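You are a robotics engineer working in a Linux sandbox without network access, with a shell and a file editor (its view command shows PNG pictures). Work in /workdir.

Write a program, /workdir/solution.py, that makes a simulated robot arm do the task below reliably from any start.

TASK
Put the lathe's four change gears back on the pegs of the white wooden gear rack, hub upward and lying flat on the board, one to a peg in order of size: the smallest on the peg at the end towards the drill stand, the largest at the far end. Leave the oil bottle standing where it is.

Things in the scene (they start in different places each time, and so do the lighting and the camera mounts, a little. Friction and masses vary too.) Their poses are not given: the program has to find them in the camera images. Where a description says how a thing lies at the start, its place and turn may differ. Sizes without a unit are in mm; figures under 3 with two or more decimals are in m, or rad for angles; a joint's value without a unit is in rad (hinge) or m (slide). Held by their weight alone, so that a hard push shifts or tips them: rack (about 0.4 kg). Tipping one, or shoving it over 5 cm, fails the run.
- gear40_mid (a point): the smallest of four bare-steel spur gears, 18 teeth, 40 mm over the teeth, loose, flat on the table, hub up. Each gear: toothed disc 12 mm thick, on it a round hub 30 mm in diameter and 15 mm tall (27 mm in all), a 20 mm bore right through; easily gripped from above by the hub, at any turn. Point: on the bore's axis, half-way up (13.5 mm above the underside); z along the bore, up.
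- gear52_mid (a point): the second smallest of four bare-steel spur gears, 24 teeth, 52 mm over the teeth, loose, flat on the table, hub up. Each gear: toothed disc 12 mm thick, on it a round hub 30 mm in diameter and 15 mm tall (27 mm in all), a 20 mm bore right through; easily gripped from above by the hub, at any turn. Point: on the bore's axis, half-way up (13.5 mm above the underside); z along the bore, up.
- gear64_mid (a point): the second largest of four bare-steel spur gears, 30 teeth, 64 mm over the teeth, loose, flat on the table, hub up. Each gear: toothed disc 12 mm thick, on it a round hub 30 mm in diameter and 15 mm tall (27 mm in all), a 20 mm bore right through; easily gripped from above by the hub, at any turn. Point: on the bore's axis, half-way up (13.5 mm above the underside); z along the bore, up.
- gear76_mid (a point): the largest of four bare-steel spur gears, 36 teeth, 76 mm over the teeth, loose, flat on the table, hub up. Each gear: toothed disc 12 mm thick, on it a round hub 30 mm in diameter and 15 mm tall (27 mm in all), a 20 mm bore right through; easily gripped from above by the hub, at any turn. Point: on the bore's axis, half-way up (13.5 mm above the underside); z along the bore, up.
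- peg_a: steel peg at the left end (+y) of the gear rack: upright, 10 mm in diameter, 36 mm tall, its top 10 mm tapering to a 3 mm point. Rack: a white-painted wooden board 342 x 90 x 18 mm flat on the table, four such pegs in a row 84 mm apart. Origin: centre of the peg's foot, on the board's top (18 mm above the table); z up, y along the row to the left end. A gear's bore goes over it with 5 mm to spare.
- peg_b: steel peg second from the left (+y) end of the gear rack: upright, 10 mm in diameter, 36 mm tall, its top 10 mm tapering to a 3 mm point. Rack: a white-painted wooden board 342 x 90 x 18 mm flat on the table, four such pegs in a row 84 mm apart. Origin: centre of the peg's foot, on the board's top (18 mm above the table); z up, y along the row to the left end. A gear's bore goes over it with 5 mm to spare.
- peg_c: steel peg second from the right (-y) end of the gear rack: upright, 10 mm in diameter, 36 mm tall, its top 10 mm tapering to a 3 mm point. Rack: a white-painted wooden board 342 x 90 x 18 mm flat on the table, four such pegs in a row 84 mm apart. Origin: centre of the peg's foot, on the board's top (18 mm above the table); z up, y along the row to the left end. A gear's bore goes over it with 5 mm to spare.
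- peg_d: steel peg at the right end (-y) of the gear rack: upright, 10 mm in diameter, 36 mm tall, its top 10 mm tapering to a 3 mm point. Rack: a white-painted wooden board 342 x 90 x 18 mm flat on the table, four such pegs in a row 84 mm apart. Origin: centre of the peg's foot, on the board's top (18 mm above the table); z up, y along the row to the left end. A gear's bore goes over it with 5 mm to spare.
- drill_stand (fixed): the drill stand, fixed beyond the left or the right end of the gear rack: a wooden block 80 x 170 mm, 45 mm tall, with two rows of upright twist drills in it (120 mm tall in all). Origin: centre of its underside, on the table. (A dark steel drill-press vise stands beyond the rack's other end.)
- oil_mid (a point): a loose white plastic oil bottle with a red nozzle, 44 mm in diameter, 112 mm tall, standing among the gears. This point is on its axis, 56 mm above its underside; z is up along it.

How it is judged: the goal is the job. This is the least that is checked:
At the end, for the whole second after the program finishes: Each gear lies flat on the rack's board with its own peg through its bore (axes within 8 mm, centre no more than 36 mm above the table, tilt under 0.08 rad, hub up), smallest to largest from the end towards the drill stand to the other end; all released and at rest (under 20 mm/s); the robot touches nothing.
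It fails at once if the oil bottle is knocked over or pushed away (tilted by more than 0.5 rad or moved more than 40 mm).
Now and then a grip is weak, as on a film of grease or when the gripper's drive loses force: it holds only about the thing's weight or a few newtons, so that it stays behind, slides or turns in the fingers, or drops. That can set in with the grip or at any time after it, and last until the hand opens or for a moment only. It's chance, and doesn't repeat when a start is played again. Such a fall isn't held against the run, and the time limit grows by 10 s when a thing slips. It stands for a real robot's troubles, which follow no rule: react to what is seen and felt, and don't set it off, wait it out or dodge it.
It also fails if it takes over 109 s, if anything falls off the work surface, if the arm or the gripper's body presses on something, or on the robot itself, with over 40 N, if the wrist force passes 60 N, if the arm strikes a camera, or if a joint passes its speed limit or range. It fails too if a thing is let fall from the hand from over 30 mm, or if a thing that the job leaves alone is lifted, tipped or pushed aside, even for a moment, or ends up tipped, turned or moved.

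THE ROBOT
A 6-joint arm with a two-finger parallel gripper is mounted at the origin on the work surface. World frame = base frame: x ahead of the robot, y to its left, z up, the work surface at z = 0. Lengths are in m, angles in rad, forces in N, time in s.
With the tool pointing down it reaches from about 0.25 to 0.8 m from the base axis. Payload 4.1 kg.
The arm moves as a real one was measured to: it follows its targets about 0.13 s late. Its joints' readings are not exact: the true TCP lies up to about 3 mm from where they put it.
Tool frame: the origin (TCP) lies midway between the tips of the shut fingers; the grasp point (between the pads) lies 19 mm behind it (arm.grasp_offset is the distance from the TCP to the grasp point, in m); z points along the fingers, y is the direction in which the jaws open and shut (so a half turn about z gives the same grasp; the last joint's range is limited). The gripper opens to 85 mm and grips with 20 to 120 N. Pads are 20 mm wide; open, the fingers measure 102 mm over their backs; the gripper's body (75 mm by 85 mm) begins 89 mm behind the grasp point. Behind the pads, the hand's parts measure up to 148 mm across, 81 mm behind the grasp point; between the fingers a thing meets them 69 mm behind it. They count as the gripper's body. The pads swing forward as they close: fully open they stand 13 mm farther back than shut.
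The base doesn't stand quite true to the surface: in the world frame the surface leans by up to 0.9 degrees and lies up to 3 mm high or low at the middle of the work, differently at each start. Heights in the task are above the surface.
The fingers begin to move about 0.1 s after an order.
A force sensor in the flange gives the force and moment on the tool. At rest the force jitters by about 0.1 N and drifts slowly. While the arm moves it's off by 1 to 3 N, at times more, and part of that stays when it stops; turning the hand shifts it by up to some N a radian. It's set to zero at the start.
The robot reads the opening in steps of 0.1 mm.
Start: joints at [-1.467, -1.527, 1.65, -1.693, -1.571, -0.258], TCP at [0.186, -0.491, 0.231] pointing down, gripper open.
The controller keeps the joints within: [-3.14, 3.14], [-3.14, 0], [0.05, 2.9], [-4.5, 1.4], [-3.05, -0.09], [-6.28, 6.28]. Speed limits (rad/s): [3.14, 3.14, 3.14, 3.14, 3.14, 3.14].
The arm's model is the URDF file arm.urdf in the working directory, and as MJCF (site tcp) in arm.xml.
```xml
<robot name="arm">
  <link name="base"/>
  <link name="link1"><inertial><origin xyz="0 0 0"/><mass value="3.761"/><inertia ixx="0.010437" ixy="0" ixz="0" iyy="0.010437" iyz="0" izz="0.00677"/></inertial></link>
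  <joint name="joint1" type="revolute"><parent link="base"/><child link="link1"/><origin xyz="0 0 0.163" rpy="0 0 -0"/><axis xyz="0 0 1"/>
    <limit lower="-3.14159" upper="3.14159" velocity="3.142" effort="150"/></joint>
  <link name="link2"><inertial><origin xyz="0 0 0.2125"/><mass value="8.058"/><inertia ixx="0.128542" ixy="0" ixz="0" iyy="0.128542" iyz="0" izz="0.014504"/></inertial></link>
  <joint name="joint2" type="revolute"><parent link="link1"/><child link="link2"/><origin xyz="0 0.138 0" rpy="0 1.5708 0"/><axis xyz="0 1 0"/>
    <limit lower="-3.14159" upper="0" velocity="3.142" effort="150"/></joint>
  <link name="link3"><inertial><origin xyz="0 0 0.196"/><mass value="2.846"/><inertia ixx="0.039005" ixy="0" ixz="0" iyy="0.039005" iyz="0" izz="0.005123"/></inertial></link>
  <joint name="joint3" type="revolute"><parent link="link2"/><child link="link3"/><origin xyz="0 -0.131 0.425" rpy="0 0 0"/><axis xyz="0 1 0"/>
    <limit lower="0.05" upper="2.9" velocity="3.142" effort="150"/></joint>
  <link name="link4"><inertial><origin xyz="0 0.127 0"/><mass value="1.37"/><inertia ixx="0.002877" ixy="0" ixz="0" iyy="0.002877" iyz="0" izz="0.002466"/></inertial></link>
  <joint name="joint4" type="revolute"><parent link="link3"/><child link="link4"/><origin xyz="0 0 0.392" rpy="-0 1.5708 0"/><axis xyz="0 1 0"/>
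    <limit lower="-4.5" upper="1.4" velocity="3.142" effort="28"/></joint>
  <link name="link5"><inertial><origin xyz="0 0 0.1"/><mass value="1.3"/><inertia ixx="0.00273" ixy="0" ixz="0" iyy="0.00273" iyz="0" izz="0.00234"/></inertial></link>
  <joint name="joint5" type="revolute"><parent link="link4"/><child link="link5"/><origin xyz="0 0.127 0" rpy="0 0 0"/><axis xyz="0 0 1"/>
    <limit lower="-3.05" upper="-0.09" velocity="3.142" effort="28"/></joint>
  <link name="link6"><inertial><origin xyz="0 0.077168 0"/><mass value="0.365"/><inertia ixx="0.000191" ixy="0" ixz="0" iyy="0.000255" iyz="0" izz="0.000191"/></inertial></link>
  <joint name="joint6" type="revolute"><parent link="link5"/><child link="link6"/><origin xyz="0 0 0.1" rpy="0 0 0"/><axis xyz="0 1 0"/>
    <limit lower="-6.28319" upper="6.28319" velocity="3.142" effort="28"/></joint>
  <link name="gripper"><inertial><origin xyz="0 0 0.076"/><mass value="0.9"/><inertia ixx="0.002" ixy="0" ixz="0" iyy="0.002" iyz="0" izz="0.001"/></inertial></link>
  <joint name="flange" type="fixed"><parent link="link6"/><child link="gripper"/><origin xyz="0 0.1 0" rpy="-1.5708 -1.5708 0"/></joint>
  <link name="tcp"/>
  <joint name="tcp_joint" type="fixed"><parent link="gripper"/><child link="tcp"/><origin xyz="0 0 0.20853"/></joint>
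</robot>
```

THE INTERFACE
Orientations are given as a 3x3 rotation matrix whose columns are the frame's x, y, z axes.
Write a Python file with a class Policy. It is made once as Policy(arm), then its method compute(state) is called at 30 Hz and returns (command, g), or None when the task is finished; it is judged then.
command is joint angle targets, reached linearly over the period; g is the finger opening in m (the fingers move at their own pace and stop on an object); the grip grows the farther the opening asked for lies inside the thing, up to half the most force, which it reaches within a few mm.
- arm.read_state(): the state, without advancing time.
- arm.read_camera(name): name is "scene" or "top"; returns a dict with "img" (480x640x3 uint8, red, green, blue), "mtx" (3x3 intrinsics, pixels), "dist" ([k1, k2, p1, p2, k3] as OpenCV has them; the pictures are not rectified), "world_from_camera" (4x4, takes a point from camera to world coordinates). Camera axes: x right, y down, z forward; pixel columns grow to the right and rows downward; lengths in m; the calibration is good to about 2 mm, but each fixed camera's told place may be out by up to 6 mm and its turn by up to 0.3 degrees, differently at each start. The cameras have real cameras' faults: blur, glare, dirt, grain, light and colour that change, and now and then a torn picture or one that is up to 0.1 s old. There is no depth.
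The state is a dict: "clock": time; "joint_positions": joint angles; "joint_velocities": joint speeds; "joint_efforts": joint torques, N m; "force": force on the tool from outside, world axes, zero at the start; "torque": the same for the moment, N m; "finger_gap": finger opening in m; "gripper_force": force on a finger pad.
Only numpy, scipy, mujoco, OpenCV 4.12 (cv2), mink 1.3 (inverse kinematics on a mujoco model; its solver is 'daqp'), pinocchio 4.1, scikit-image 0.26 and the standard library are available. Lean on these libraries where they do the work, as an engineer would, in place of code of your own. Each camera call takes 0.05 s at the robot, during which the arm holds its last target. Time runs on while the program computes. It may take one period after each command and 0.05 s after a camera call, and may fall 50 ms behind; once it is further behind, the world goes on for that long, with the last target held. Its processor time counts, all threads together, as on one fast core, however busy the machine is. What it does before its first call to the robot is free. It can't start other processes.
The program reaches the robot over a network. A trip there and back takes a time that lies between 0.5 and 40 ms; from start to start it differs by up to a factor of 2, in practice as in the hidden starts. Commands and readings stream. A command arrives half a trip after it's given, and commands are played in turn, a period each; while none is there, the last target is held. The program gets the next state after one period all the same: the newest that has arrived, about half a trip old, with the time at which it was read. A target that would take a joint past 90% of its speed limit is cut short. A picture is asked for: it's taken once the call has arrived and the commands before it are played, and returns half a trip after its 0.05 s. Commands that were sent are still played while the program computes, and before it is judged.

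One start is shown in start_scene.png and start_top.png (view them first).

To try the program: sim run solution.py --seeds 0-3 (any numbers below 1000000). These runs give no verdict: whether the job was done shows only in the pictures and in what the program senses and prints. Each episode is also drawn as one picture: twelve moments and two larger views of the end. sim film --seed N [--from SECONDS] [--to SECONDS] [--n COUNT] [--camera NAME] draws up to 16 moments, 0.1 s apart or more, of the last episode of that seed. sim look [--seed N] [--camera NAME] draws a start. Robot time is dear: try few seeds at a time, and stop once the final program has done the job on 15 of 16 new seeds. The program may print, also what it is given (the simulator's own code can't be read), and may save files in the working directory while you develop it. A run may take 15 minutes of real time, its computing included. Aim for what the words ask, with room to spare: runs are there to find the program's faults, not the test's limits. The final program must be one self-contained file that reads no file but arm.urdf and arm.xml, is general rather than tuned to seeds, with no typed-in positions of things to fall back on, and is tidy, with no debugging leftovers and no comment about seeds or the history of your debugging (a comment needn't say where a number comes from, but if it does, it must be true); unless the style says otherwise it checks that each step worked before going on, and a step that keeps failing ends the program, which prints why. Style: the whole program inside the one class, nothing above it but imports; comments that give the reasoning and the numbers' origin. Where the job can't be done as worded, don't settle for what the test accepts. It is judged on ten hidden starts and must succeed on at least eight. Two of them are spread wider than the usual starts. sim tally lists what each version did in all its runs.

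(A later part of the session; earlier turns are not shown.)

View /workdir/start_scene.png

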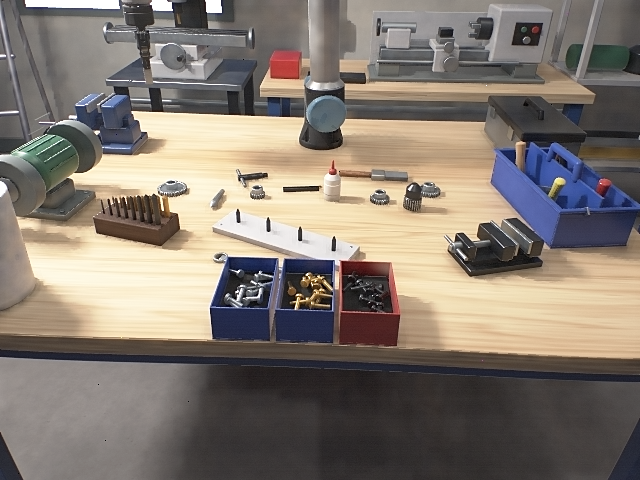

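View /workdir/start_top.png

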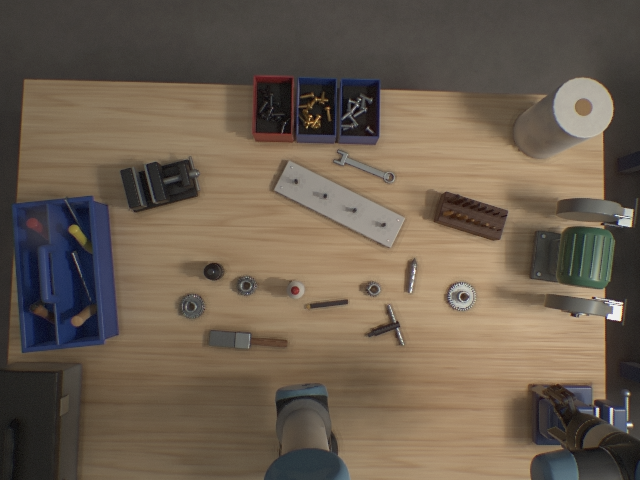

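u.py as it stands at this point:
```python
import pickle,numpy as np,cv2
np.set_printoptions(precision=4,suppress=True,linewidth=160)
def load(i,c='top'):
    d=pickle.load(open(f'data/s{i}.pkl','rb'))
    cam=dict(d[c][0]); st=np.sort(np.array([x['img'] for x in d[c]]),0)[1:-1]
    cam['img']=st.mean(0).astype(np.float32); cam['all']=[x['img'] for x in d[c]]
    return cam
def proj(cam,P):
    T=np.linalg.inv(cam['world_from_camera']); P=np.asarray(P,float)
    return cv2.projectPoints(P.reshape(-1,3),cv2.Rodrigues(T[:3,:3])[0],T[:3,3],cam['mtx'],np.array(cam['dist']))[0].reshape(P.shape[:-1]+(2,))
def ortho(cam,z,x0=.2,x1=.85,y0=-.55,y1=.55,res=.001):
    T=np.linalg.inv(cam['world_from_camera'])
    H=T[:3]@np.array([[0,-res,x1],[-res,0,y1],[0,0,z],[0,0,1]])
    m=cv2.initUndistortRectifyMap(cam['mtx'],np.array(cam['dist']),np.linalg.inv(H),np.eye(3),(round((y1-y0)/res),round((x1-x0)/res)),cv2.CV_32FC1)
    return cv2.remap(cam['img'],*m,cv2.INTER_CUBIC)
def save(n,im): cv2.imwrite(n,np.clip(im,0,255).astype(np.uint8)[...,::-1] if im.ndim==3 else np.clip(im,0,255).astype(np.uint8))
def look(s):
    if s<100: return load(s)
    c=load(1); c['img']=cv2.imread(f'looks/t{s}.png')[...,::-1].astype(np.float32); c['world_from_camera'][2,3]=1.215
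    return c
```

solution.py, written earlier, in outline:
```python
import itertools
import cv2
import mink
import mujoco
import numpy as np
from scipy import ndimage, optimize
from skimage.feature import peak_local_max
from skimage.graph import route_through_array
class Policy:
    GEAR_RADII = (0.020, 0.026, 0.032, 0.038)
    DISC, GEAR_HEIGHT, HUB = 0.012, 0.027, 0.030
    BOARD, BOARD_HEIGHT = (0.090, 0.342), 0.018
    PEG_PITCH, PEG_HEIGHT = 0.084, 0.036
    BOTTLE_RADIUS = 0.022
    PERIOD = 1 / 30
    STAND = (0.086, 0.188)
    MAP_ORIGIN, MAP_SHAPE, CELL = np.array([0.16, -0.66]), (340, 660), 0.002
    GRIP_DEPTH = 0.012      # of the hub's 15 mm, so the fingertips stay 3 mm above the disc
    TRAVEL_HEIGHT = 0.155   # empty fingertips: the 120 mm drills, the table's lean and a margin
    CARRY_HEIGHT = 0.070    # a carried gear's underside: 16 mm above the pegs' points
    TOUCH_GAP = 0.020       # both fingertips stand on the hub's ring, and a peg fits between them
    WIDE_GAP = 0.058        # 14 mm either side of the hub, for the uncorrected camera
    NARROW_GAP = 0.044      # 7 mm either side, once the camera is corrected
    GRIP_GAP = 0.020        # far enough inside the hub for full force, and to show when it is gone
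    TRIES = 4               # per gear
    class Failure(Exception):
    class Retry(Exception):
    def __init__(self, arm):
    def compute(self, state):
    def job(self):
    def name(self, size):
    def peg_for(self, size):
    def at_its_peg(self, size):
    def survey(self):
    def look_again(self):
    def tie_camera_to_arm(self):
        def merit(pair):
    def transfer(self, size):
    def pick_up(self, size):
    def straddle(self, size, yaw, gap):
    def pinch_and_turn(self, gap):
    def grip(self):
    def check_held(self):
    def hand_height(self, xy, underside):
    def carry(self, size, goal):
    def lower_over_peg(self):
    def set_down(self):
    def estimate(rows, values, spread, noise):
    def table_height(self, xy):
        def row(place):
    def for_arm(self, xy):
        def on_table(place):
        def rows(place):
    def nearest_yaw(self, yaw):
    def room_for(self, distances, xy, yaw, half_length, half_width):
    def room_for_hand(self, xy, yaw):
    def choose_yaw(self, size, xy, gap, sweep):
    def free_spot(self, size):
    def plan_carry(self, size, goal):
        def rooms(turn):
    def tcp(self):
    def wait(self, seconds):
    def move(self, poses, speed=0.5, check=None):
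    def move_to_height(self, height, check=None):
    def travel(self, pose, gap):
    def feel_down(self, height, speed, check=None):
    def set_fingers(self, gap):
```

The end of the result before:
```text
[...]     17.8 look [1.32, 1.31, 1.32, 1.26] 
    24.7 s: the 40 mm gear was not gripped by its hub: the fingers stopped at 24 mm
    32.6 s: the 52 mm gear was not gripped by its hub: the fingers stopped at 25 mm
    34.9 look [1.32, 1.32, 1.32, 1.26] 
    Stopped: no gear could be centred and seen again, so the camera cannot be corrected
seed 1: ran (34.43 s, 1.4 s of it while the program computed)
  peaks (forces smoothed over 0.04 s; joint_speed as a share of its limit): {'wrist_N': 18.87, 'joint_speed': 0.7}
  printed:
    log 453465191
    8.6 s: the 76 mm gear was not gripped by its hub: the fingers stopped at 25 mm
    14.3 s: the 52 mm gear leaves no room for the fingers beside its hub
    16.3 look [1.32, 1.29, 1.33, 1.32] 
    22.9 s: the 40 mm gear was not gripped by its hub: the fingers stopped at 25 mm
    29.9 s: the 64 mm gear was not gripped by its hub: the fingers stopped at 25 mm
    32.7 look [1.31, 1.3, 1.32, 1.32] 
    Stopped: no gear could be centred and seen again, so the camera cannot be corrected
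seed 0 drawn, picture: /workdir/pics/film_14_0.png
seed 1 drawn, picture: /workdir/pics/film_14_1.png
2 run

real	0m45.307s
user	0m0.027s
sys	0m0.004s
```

```bash
cd /workdir; cat > lg.py <<'E'
import pickle,sys
L=pickle.load(open(f'logs/{sys.argv[1]}.pkl','rb'))[0]
st=int(sys.argv[4]) if len(sys.argv)>4 else 1
for r in [r for r in L if float(sys.argv[2])<=r[0]<=float(sys.argv[3])][::st]:
    print('%.2f zc%.1f z%.1f exy %.1f %.1f F %.1f %.1f %.1f gap %.1f/%.0f gf %.1f T %.2f %.2f'%(r[0],r[3]*1e3,r[7]*1e3,(r[5]-r[1])*1e3,(r[6]-r[2])*1e3,*r[8:11],r[11]*1e3,r[12]*1e3,r[13],r[14],r[15]),'/'.join(r[-1].split('/')[-2:]))
E
python lg.py 453465441 3.6 9 2; echo; python lg.py 453465191 12.3 14.6 2; python -c "import matplotlib"
```

View /workdir/pics/film_14_0.png

```text
3.62 zc36.9 z38.8 exy -0.0 -0.0 F -0.8 0.4 -0.1 gap 20.0/20 gf 0.0 T 0.02 0.04 straddle/feel_down
3.68 zc35.9 z38.2 exy 0.0 -0.0 F -0.5 0.7 -0.0 gap 20.0/20 gf 0.0 T 0.02 0.03 straddle/feel_down
3.75 zc34.9 z37.3 exy 0.0 -0.0 F -0.3 0.6 -0.9 gap 20.0/20 gf 0.0 T 0.03 0.03 straddle/feel_down
3.82 zc33.9 z36.3 exy 0.0 -0.0 F 0.4 0.0 0.0 gap 20.0/20 gf 0.0 T 0.00 0.00 straddle/feel_down
3.88 zc32.9 z35.3 exy 0.0 -0.0 F -0.0 -0.2 -0.0 gap 20.0/20 gf 0.0 T 0.01 0.01 straddle/feel_down
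3.95 zc31.9 z34.3 exy 0.0 -0.0 F -0.5 0.4 -0.1 gap 20.0/20 gf 0.0 T 0.01 0.03 straddle/feel_down
4.02 zc30.9 z33.3 exy 0.0 -0.0 F -0.8 1.0 0.1 gap 20.0/20 gf 0.0 T 0.04 0.02 straddle/feel_down
4.08 zc29.9 z32.3 exy 0.0 0.0 F -0.3 0.4 -0.0 gap 20.0/20 gf 0.0 T 0.03 0.01 straddle/feel_down
4.15 zc28.9 z31.3 exy 0.0 -0.0 F -0.3 0.7 0.2 gap 20.0/20 gf 0.0 T 0.03 0.01 straddle/feel_down
4.22 zc27.9 z30.3 exy 0.0 0.0 F 0.6 0.5 0.3 gap 20.0/20 gf 0.0 T 0.03 -0.01 straddle/feel_down
4.28 zc26.9 z29.3 exy 0.0 -0.0 F 0.2 0.2 -0.5 gap 20.0/20 gf 0.0 T 0.01 0.00 straddle/feel_down
4.35 zc25.9 z28.3 exy 0.0 0.0 F -0.3 -0.3 -0.8 gap 20.0/20 gf 0.0 T 0.01 0.02 straddle/feel_down
4.42 zc27.4 z27.4 exy 0.0 -0.0 F -2.2 2.3 9.0 gap 20.0/20 gf 5.0 T 0.62 0.60 move_to_height/move
4.48 zc28.0 z27.2 exy 0.3 -0.2 F -6.1 5.3 22.5 gap 20.0/20 gf 11.4 T 1.55 1.97 move_to_height/move
4.55 zc29.2 z27.5 exy 0.2 -0.2 F -0.9 0.8 4.3 gap 20.0/20 gf 2.1 T 0.18 0.29 move_to_height/move
4.62 zc30.1 z27.9 exy 0.1 -0.0 F -0.7 -0.1 -0.4 gap 20.0/20 gf 0.0 T 0.01 0.03 move_to_height/move
4.68 zc30.4 z28.7 exy -0.0 0.0 F -0.8 -0.2 0.1 gap 20.0/20 gf 0.0 T 0.01 0.02 move_to_height/move
4.75 zc30.4 z29.6 exy 0.0 -0.0 F -0.2 -0.3 0.0 gap 20.0/58 gf 0.0 T 0.01 0.01 straddle/set_fingers
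4.82 zc30.4 z30.1 exy 0.0 -0.0 F -0.3 0.1 -0.6 gap 20.0/58 gf 0.0 T 0.01 0.02 straddle/set_fingers
4.88 zc30.4 z30.3 exy 0.0 -0.0 F -0.4 0.1 -0.5 gap 25.9/58 gf 0.0 T 0.01 0.02 straddle/set_fingers
4.95 zc30.4 z30.4 exy 0.0 -0.0 F -0.2 0.4 -0.7 gap 35.9/58 gf 0.0 T 0.02 0.03 straddle/set_fingers
5.02 zc30.4 z30.4 exy 0.0 -0.0 F -0.5 0.1 -0.5 gap 45.9/58 gf 0.0 T 0.01 0.03 straddle/set_fingers
5.08 zc30.4 z30.4 exy -0.0 -0.0 F -0.4 0.1 -0.5 gap 55.9/58 gf 0.0 T 0.01 0.03 straddle/set_fingers
5.15 zc30.4 z30.4 exy 0.0 -0.0 F -0.5 0.2 -0.8 gap 58.0/58 gf 0.0 T 0.01 0.03 straddle/set_fingers
5.22 zc28.7 z30.4 exy 0.0 -0.0 F -0.4 -0.0 -0.5 gap 58.0/58 gf 0.0 T 0.00 0.03 straddle/feel_down
5.28 zc27.0 z30.2 exy 0.0 -0.0 F -0.2 -0.0 -0.5 gap 58.0/58 gf 0.0 T 0.00 0.03 straddle/feel_down
5.35 zc25.4 z29.2 exy 0.1 -0.0 F -0.2 0.7 0.2 gap 58.0/58 gf 0.0 T 0.02 0.02 straddle/feel_down
5.42 zc23.7 z27.8 exy 0.0 -0.0 F -0.4 0.2 -0.4 gap 58.0/58 gf 0.0 T 0.00 0.02 straddle/feel_down
5.48 zc22.0 z26.1 exy 0.0 -0.0 F -0.1 -0.0 -0.2 gap 58.0/58 gf 0.0 T 0.01 0.01 straddle/feel_down
5.55 zc20.4 z24.5 exy 0.0 -0.0 F 0.0 0.3 0.5 gap 58.0/58 gf 0.0 T 0.02 0.00 straddle/feel_down
5.62 zc18.7 z22.8 exy 0.0 -0.0 F -0.7 0.4 0.3 gap 58.0/58 gf 0.0 T 0.01 0.03 straddle/feel_down
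5.68 zc17.0 z21.2 exy 0.0 -0.0 F 0.1 -0.2 0.2 gap 58.0/58 gf 0.0 T -0.00 0.01 straddle/feel_down
5.75 zc15.4 z19.5 exy 0.0 -0.0 F 0.3 0.0 0.2 gap 58.0/58 gf 0.0 T 0.02 -0.01 straddle/feel_down
5.82 zc15.4 z17.8 exy 0.0 -0.0 F -0.1 0.6 -0.0 gap 58.0/58 gf 0.0 T 0.03 0.03 straddle/feel_down
5.88 zc15.4 z16.4 exy -0.0 0.0 F 0.3 0.0 -0.0 gap 58.0/58 gf 0.0 T 0.02 0.00 straddle/feel_down
5.95 zc15.4 z15.7 exy -0.0 0.0 F 0.4 -0.2 -0.3 gap 58.0/30 gf 0.0 T -0.00 -0.00 pinch_and_turn/set_fingers
6.02 zc15.4 z15.5 exy -0.0 0.0 F -0.0 0.3 -0.1 gap 58.0/30 gf 0.0 T 0.02 0.01 pinch_and_turn/set_fingers
6.08 zc15.4 z15.4 exy -0.0 0.0 F 0.1 0.3 -0.4 gap 56.6/30 gf 0.0 T 0.01 0.01 pinch_and_turn/set_fingers
6.15 zc15.4 z15.4 exy -0.0 0.0 F 0.3 0.1 -0.5 gap 47.1/30 gf 0.0 T 0.01 -0.00 pinch_and_turn/set_fingers
6.22 zc15.4 z15.4 exy 0.0 0.0 F -0.1 0.2 -0.3 gap 37.1/30 gf 0.0 T 0.02 0.00 pinch_and_turn/set_fingers
6.28 zc15.4 z15.4 exy 0.0 -0.0 F -1.3 0.6 0.2 gap 30.7/30 gf 2.1 T -0.01 0.21 pinch_and_turn/set_fingers
6.35 zc15.4 z15.4 exy 0.0 -0.0 F -0.4 0.7 0.9 gap 30.6/58 gf 2.9 T 0.04 0.13 pinch_and_turn/set_fingers
6.42 zc15.4 z15.4 exy 0.0 -0.0 F -0.4 0.6 0.5 gap 30.6/58 gf 2.9 T 0.04 0.12 pinch_and_turn/set_fingers
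6.48 zc15.4 z15.4 exy 0.0 -0.0 F -0.1 0.6 -0.4 gap 32.0/58 gf 0.0 T 0.03 0.01 pinch_and_turn/set_fingers
6.55 zc15.4 z15.4 exy -0.0 -0.0 F -0.1 0.4 -0.2 gap 41.5/58 gf 0.0 T 0.03 0.01 pinch_and_turn/set_fingers
6.62 zc15.4 z15.4 exy -0.0 0.0 F -0.1 0.7 -0.2 gap 51.5/58 gf 0.0 T 0.02 0.02 pinch_and_turn/set_fingers
6.68 zc15.4 z15.4 exy 0.0 -0.0 F 0.1 0.3 -0.4 gap 57.8/58 gf 0.0 T 0.02 0.00 pinch_and_turn/set_fingers
6.75 zc15.4 z15.4 exy 0.0 -0.0 F 0.1 0.7 0.0 gap 58.0/58 gf 0.0 T 0.03 0.01 pinch_and_turn/move
6.82 zc15.4 z15.4 exy 0.0 -0.0 F 0.0 0.6 -0.5 gap 58.0/58 gf 0.0 T 0.02 0.01 pinch_and_turn/move
6.88 zc15.4 z15.4 exy 0.0 -0.0 F -0.0 0.7 -0.1 gap 58.0/58 gf 0.0 T 0.03 0.00 pinch_and_turn/move
6.95 zc15.4 z15.4 exy 0.0 -0.0 F -0.9 0.1 0.5 gap 58.0/58 gf 0.0 T 0.01 0.03 pinch_and_turn/move
7.02 zc15.4 z15.4 exy -0.0 0.0 F -1.0 0.1 -0.1 gap 58.0/58 gf 0.0 T 0.01 0.04 pinch_and_turn/move
7.08 zc15.4 z15.4 exy -0.0 0.0 F -1.7 0.5 0.1 gap 58.0/58 gf 0.0 T 0.03 0.07 pinch_and_turn/move
7.15 zc15.4 z15.4 exy 0.0 -0.0 F -3.1 0.2 1.1 gap 58.0/58 gf 0.0 T -0.01 0.12 pinch_and_turn/move
7.22 zc15.4 z15.4 exy 0.0 -0.0 F -4.9 0.8 -0.0 gap 58.0/58 gf 0.0 T 0.02 0.16 pinch_and_turn/move
7.28 zc15.4 z15.4 exy -0.0 -0.0 F -5.7 -0.7 -0.2 gap 58.0/58 gf 0.0 T -0.01 0.20 pinch_and_turn/move
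7.35 zc15.4 z15.4 exy -0.0 -0.0 F -6.5 -1.0 0.8 gap 58.0/58 gf 0.0 T -0.03 0.25 pinch_and_turn/move
7.42 zc15.4 z15.4 exy 0.0 0.0 F -9.7 -2.0 0.1 gap 58.0/58 gf 0.0 T -0.08 0.31 pinch_and_turn/move
7.48 zc15.4 z15.4 exy 0.0 -0.0 F -9.5 -2.4 0.1 gap 58.0/58 gf 0.0 T -0.09 0.33 pinch_and_turn/move
7.55 zc15.4 z15.4 exy 0.0 0.0 F -10.1 -3.5 0.0 gap 58.0/58 gf 0.0 T -0.11 0.37 pinch_and_turn/move
7.62 zc15.4 z15.4 exy 0.0 -0.0 F -10.9 -5.2 -0.3 gap 58.0/58 gf 0.0 T -0.17 0.37 pinch_and_turn/move
7.68 zc15.4 z15.4 exy 0.0 0.0 F -12.4 -6.5 0.3 gap 58.0/58 gf 0.0 T -0.20 0.41 pinch_and_turn/move
7.75 zc15.4 z15.4 exy 0.0 0.0 F -12.1 -7.1 0.2 gap 58.0/20 gf 0.0 T -0.24 0.40 grip/set_fingers
7.82 zc15.4 z15.4 exy 0.0 -0.0 F -11.8 -7.6 0.1 gap 58.0/20 gf 0.0 T -0.27 0.42 grip/set_fingers
7.88 zc15.4 z15.4 exy 0.0 -0.0 F -11.9 -8.0 0.6 gap 56.6/20 gf 0.0 T -0.25 0.41 grip/set_fingers
7.95 zc15.4 z15.4 exy 0.0 -0.0 F -11.8 -7.6 -0.0 gap 47.1/20 gf 0.0 T -0.26 0.41 grip/set_fingers
8.02 zc15.4 z15.4 exy -0.0 0.0 F -11.8 -8.0 0.3 gap 37.1/20 gf 0.0 T -0.27 0.41 grip/set_fingers
8.08 zc15.4 z15.5 exy 0.1 -0.1 F -17.9 -3.3 19.9 gap 27.5/20 gf 33.0 T 1.15 2.31 grip/set_fingers
8.15 zc15.4 z16.0 exy 0.3 -0.2 F -14.2 -5.6 11.1 gap 25.2/20 gf 59.4 T 0.41 1.22 grip/set_fingers
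8.22 zc15.4 z16.0 exy 0.3 -0.2 F -14.3 -6.0 11.0 gap 25.2/44 gf 59.3 T 0.41 1.21 grip/set_fingers
8.28 zc15.4 z16.0 exy 0.3 -0.2 F -14.4 -5.9 10.8 gap 25.2/44 gf 59.3 T 0.41 1.20 grip/set_fingers
8.35 zc15.4 z15.6 exy 0.1 -0.1 F -12.4 -8.2 -0.6 gap 31.2/44 gf 0.3 T -0.24 0.45 grip/set_fingers
8.42 zc15.4 z15.4 exy 0.0 0.0 F -12.0 -7.9 0.2 gap 41.2/44 gf 0.0 T -0.26 0.42 grip/set_fingers
8.48 zc15.4 z15.4 exy 0.0 -0.0 F -11.9 -8.0 0.2 gap 44.0/44 gf 0.0 T -0.27 0.41 grip/set_fingers
8.55 zc15.6 z15.4 exy 0.0 -0.0 F -12.2 -7.9 -0.0 gap 44.0/44 gf 0.0 T -0.26 0.42 travel/move
8.62 zc19.2 z15.4 exy -0.0 0.0 F -12.2 -8.3 0.2 gap 44.0/44 gf 0.0 T -0.27 0.42 travel/move
8.68 zc30.9 z15.8 exy -0.1 0.1 F -12.2 -8.0 -1.0 gap 44.0/44 gf 0.0 T -0.26 0.42 travel/move
8.75 zc50.6 z18.7 exy -0.3 0.2 F -11.4 -7.3 -2.3 gap 44.0/44 gf 0.0 T -0.25 0.40 travel/move
8.82 zc73.7 z27.5 exy -0.4 0.3 F -12.6 -6.9 -3.5 gap 44.0/44 gf 0.0 T -0.24 0.44 travel/move
8.88 zc97.0 z43.2 exy -0.2 0.2 F -12.3 -7.6 -2.5 gap 44.0/44 gf 0.0 T -0.25 0.42 travel/move
8.95 zc120.1 z63.6 exy 0.1 -0.1 F -13.8 -9.0 -1.5 gap 44.0/44 gf 0.0 T -0.30 0.42 travel/move

12.32 zc37.7 z40.1 exy 0.0 0.0 F 1.8 9.4 0.7 gap 20.0/20 gf 0.0 T 0.06 0.00 straddle/feel_down
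12.39 zc36.7 z39.1 exy 0.0 0.0 F 1.8 9.2 0.3 gap 20.0/20 gf 0.0 T 0.06 0.00 straddle/feel_down
12.46 zc35.7 z38.1 exy 0.0 0.0 F 1.2 9.7 1.2 gap 20.0/20 gf 0.0 T 0.05 -0.01 straddle/feel_down
12.53 zc34.7 z37.1 exy -0.0 0.0 F 1.4 9.9 1.2 gap 20.0/20 gf 0.0 T 0.06 -0.00 straddle/feel_down
12.59 zc33.7 z36.1 exy -0.0 0.0 F 1.7 10.8 1.0 gap 20.0/20 gf 0.0 T 0.06 -0.01 straddle/feel_down
12.66 zc32.7 z35.1 exy -0.0 0.0 F 1.0 10.2 1.1 gap 20.0/20 gf 0.0 T 0.06 -0.01 straddle/feel_down
12.72 zc31.7 z34.1 exy 0.0 0.0 F 1.1 9.7 0.8 gap 20.0/20 gf 0.0 T 0.05 -0.00 straddle/feel_down
12.79 zc30.7 z33.1 exy -0.0 0.0 F 0.9 9.9 0.5 gap 20.0/20 gf 0.0 T 0.06 0.01 straddle/feel_down
12.86 zc29.7 z32.1 exy -0.0 0.0 F 1.4 10.0 0.4 gap 20.0/20 gf 0.0 T 0.06 0.00 straddle/feel_down
12.93 zc28.7 z31.1 exy 0.0 0.0 F 1.9 9.7 0.4 gap 20.0/20 gf 0.0 T 0.06 0.01 straddle/feel_down
12.99 zc27.7 z30.1 exy 0.0 0.0 F 2.2 9.2 0.5 gap 20.0/20 gf 0.0 T 0.05 0.01 straddle/feel_down
13.06 zc26.7 z29.1 exy -0.0 0.0 F 1.5 9.6 0.5 gap 20.0/20 gf 0.0 T 0.05 0.01 straddle/feel_down
13.12 zc25.7 z28.1 exy -0.0 0.0 F 1.8 9.9 0.6 gap 20.0/20 gf 0.0 T 0.06 0.00 straddle/feel_down
13.19 zc24.7 z27.1 exy 0.0 0.0 F 1.0 9.6 0.3 gap 20.0/20 gf 0.0 T 0.05 0.00 straddle/feel_down
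13.26 zc26.3 z26.3 exy 0.1 0.0 F 0.3 9.3 7.3 gap 20.0/20 gf 3.4 T -0.37 0.46 move_to_height/move
13.32 zc26.9 z25.9 exy 0.3 0.1 F -1.3 8.0 13.2 gap 20.0/20 gf 6.6 T -0.85 0.99 move_to_height/move
13.39 zc28.1 z26.4 exy 0.2 0.1 F 0.5 9.1 5.0 gap 20.0/20 gf 2.2 T -0.30 0.39 move_to_height/move
13.46 zc29.0 z26.8 exy 0.1 0.1 F 2.1 10.1 0.6 gap 20.0/20 gf 0.0 T 0.06 -0.00 move_to_height/move
13.53 zc29.3 z27.6 exy -0.0 -0.0 F 2.1 10.0 -0.0 gap 20.0/20 gf 0.0 T 0.06 -0.00 move_to_height/move
13.59 zc29.3 z28.5 exy 0.0 0.0 F 2.0 9.3 0.1 gap 20.0/58 gf 0.0 T 0.05 0.01 straddle/set_fingers
13.66 zc29.3 z29.0 exy 0.0 0.0 F 1.8 9.8 0.0 gap 20.0/58 gf 0.0 T 0.06 0.01 straddle/set_fingers
13.72 zc29.3 z29.2 exy 0.0 0.0 F 1.6 10.1 -0.4 gap 25.9/58 gf 0.0 T 0.05 0.02 straddle/set_fingers
13.79 zc29.3 z29.2 exy 0.0 0.0 F 2.0 10.2 -0.6 gap 35.9/58 gf 0.0 T 0.05 0.02 straddle/set_fingers
13.86 zc29.3 z29.3 exy 0.0 0.0 F 1.9 10.3 -0.6 gap 45.9/58 gf 0.0 T 0.06 0.02 straddle/set_fingers
13.93 zc29.3 z29.3 exy -0.0 0.0 F 1.8 10.3 -0.6 gap 55.9/58 gf 0.0 T 0.06 0.03 straddle/set_fingers
13.99 zc29.3 z29.3 exy 0.0 0.0 F 2.2 10.0 -0.4 gap 58.0/58 gf 0.0 T 0.06 0.02 straddle/set_fingers
14.06 zc27.6 z29.3 exy 0.0 0.0 F 2.0 10.2 -0.8 gap 58.0/58 gf 0.0 T 0.06 0.02 straddle/feel_down
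14.12 zc25.9 z29.1 exy 0.0 0.0 F 1.9 10.2 -0.0 gap 58.0/58 gf 0.0 T 0.06 0.01 straddle/feel_down
14.19 zc24.3 z28.1 exy 0.1 0.0 F 2.4 9.9 0.6 gap 58.0/58 gf 0.0 T 0.06 0.01 straddle/feel_down
14.26 zc22.6 z26.7 exy 0.0 0.0 F 1.5 9.5 0.6 gap 58.0/58 gf 0.0 T 0.06 0.00 straddle/feel_down
14.32 zc25.3 z25.0 exy 0.0 0.0 F -1.3 6.0 12.9 gap 58.0/58 gf 0.8 T 0.07 0.67 travel/move
14.39 zc28.9 z24.7 exy 0.7 0.3 F -3.3 1.8 18.3 gap 58.0/58 gf 1.7 T -0.63 1.19 travel/move
14.46 zc40.5 z25.3 exy 0.4 0.1 F 1.1 10.0 -1.3 gap 58.0/58 gf 0.1 T 0.05 -0.01 travel/move
14.53 zc60.3 z28.1 exy -0.2 -0.2 F 1.1 10.3 -2.2 gap 58.0/58 gf 0.0 T 0.06 0.03 travel/move
14.59 zc83.4 z36.9 exy -0.4 -0.3 F 1.6 10.6 -2.9 gap 58.0/58 gf 0.0 T 0.06 0.03 travel/move
Traceback (most recent call last):
  File "<string>", line 1, in <module>
    import matplotlib
ModuleNotFoundError: No module named 'matplotlib'
```

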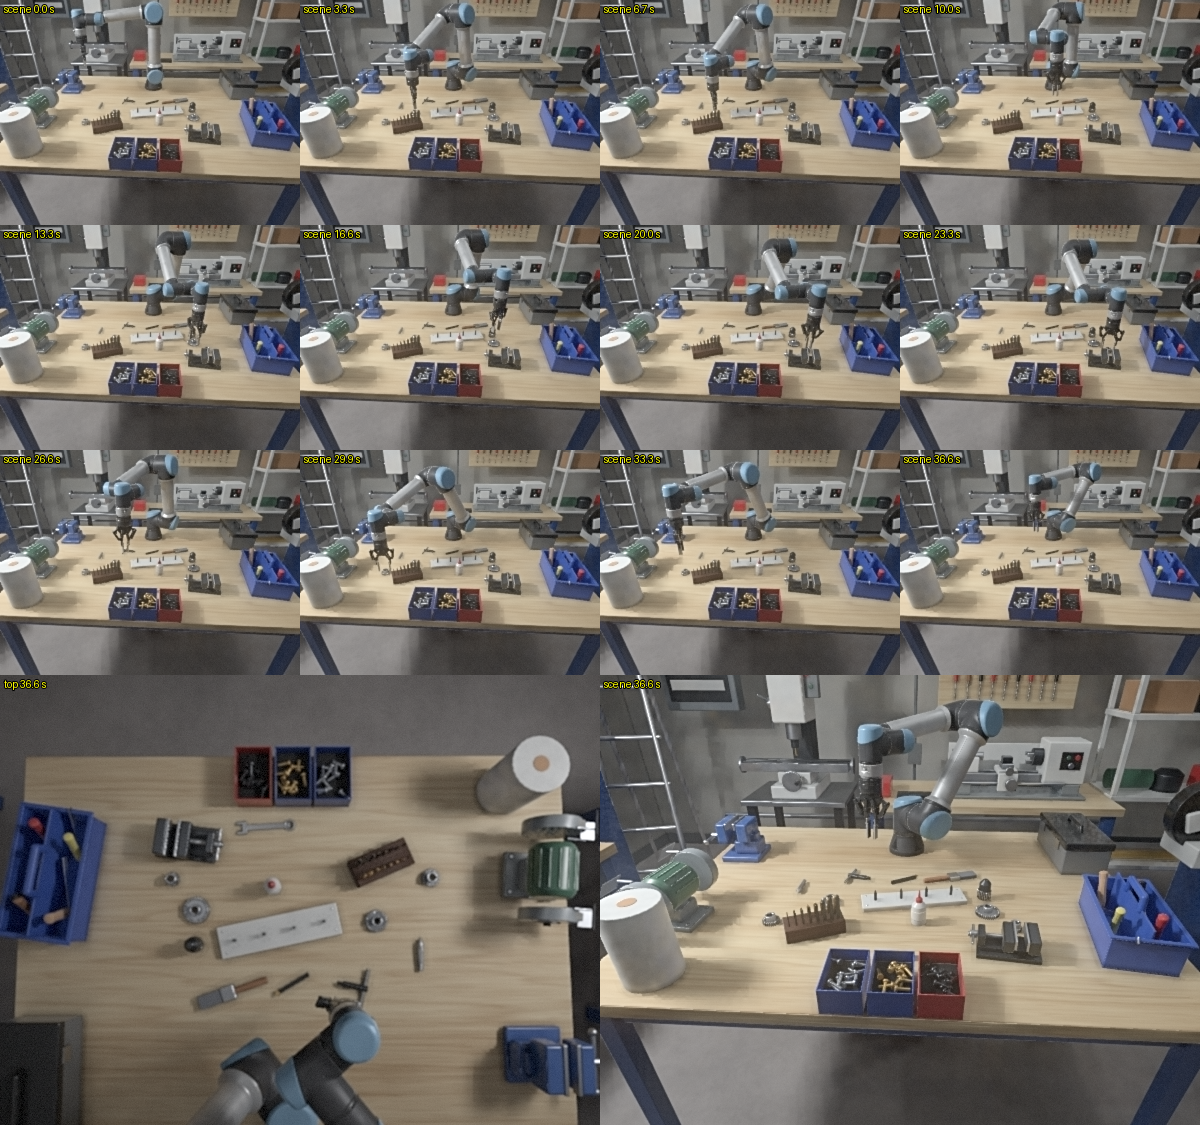

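```bash
cd /workdir; cat > an.py <<'E'
from u import *
import sys
from solution import Policy
for n in sys.argv[1:]:
    L,M,*_=pickle.load(open(f'logs/{n}.pkl','rb'))
    P=Policy(None)
    for t,c,im in M:
        P.make_map(c,im); P.rack=P.find_outline()[0]; G=P.find_gears(P.find_round_things()); print(t,{k:(G[k]*1e3).round(1) for k in sorted(G)})
    for a,b in zip(L,L[1:]):
        if a[-1].endswith('feel_down') and not b[-1].endswith('feel_down'): print('%.1f'%b[0],(np.array(b[5:8])*1e3).round(1),round(b[4],2),b[11])
E
python an.py 453465441 453465191; sim film --seed 1 --from 13 --to 14.6 --n 4
```

```text
0.025 {0: array([586.6, 346.2]), 1: array([ 589.8, -387.3]), 2: array([ 467.3, -230.2]), 3: array([498.1, 276.2])}
17.8167 {0: array([586.6, 346.2]), 1: array([ 589.8, -387.2]), 2: array([ 470.4, -230.6]), 3: array([505.9, 277.6])}
34.8833 {0: array([595.2, 347.8]), 1: array([ 592.5, -388.2]), 2: array([ 470.5, -230.6]), 3: array([506. , 277.8])}
4.4 [ 467.4 -230.2   27.4] -2.79 0.019992
6.0 [ 467.3 -230.2   15.7] -2.79 0.057953000000000005
12.0 [498.3 276.2  31.3] -2.44 0.019992
13.5 [498.1 276.2  19.6] -2.44 0.057953000000000005
20.6 [586.  344.7  32.1] -2.27 0.019992
22.1 [585.9 344.7  20.4] -2.27 0.057953000000000005
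28.6 [ 589.9 -387.4   26.5] -1.4 0.019992
30.1 [ 589.8 -387.3   15. ] -1.4 0.057953000000000005
0.025 {0: array([491.8,  80.2]), 1: array([496.6, 471.4]), 2: array([ 442.8, -235.9]), 3: array([ 485.6, -382. ])}
16.325 {0: array([491.9,  79.8]), 1: array([496.5, 470.8]), 2: array([ 442.7, -235.9]), 3: array([ 480.1, -373.8])}
32.7333 {0: array([488.6,  86.3]), 1: array([496.5, 470.8]), 2: array([ 438.6, -228.2]), 3: array([ 480.1, -373.7])}
4.5 [ 485.6 -382.    27.3] -2.79 0.019992
6.0 [ 485.6 -381.9   15.9] -2.79 0.057953000000000005
13.3 [496.7 471.5  26.3] -1.22 0.019992
14.3 [496.6 471.5  25. ] -1.22 0.057953000000000005
18.8 [492.   79.7  26.5] -1.57 0.019992
20.3 [491.9  79.8  15.1] -1.57 0.057953000000000005
25.8 [ 442.7 -235.9   27.4] 0.0 0.019992
27.3 [ 442.7 -235.9   15.8] 0.0 0.057953000000000005
picture: /workdir/pics/part_0_1.png
```

View /workdir/pics/part_0_1.png

```bash
cd /workdir; cat > ob.py <<'E'
from u import *
import sys
o=[]
for n in sys.argv[1:]:
    L,M,PL,tall,cl=pickle.load(open(f'logs/{n}.pkl','rb'))
    c=M[0][1]; c['img']=M[0][2]; im=np.clip(ortho(c,.006,.158,.838,-.662,.658,.002),0,255).astype(np.uint8)
    im[np.abs(cl[::-1,::-1]-.002)<.0005]=(255,255,0); im[np.abs(tall[::-1,::-1]-.002)<.0005]=(255,0,0)
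    for r,y,h in PL: cv2.polylines(im,[np.int32(np.c_[.658-r[:,1],.838-r[:,0]]/.002)],False,(0,255,0) if h<.1 else (255,0,255))
    o.append(im)
k=2 if len(o)<=4 else 3
while len(o)%k: o.append(o[0]*0)
im=np.vstack([np.hstack(o[i:i+k]) for i in range(0,len(o),k)])
save('m0.png',cv2.resize(im,None,fx=3/k,fy=3/k))
E
python ob.py 453465441 453465191
```

View /workdir/m0.png

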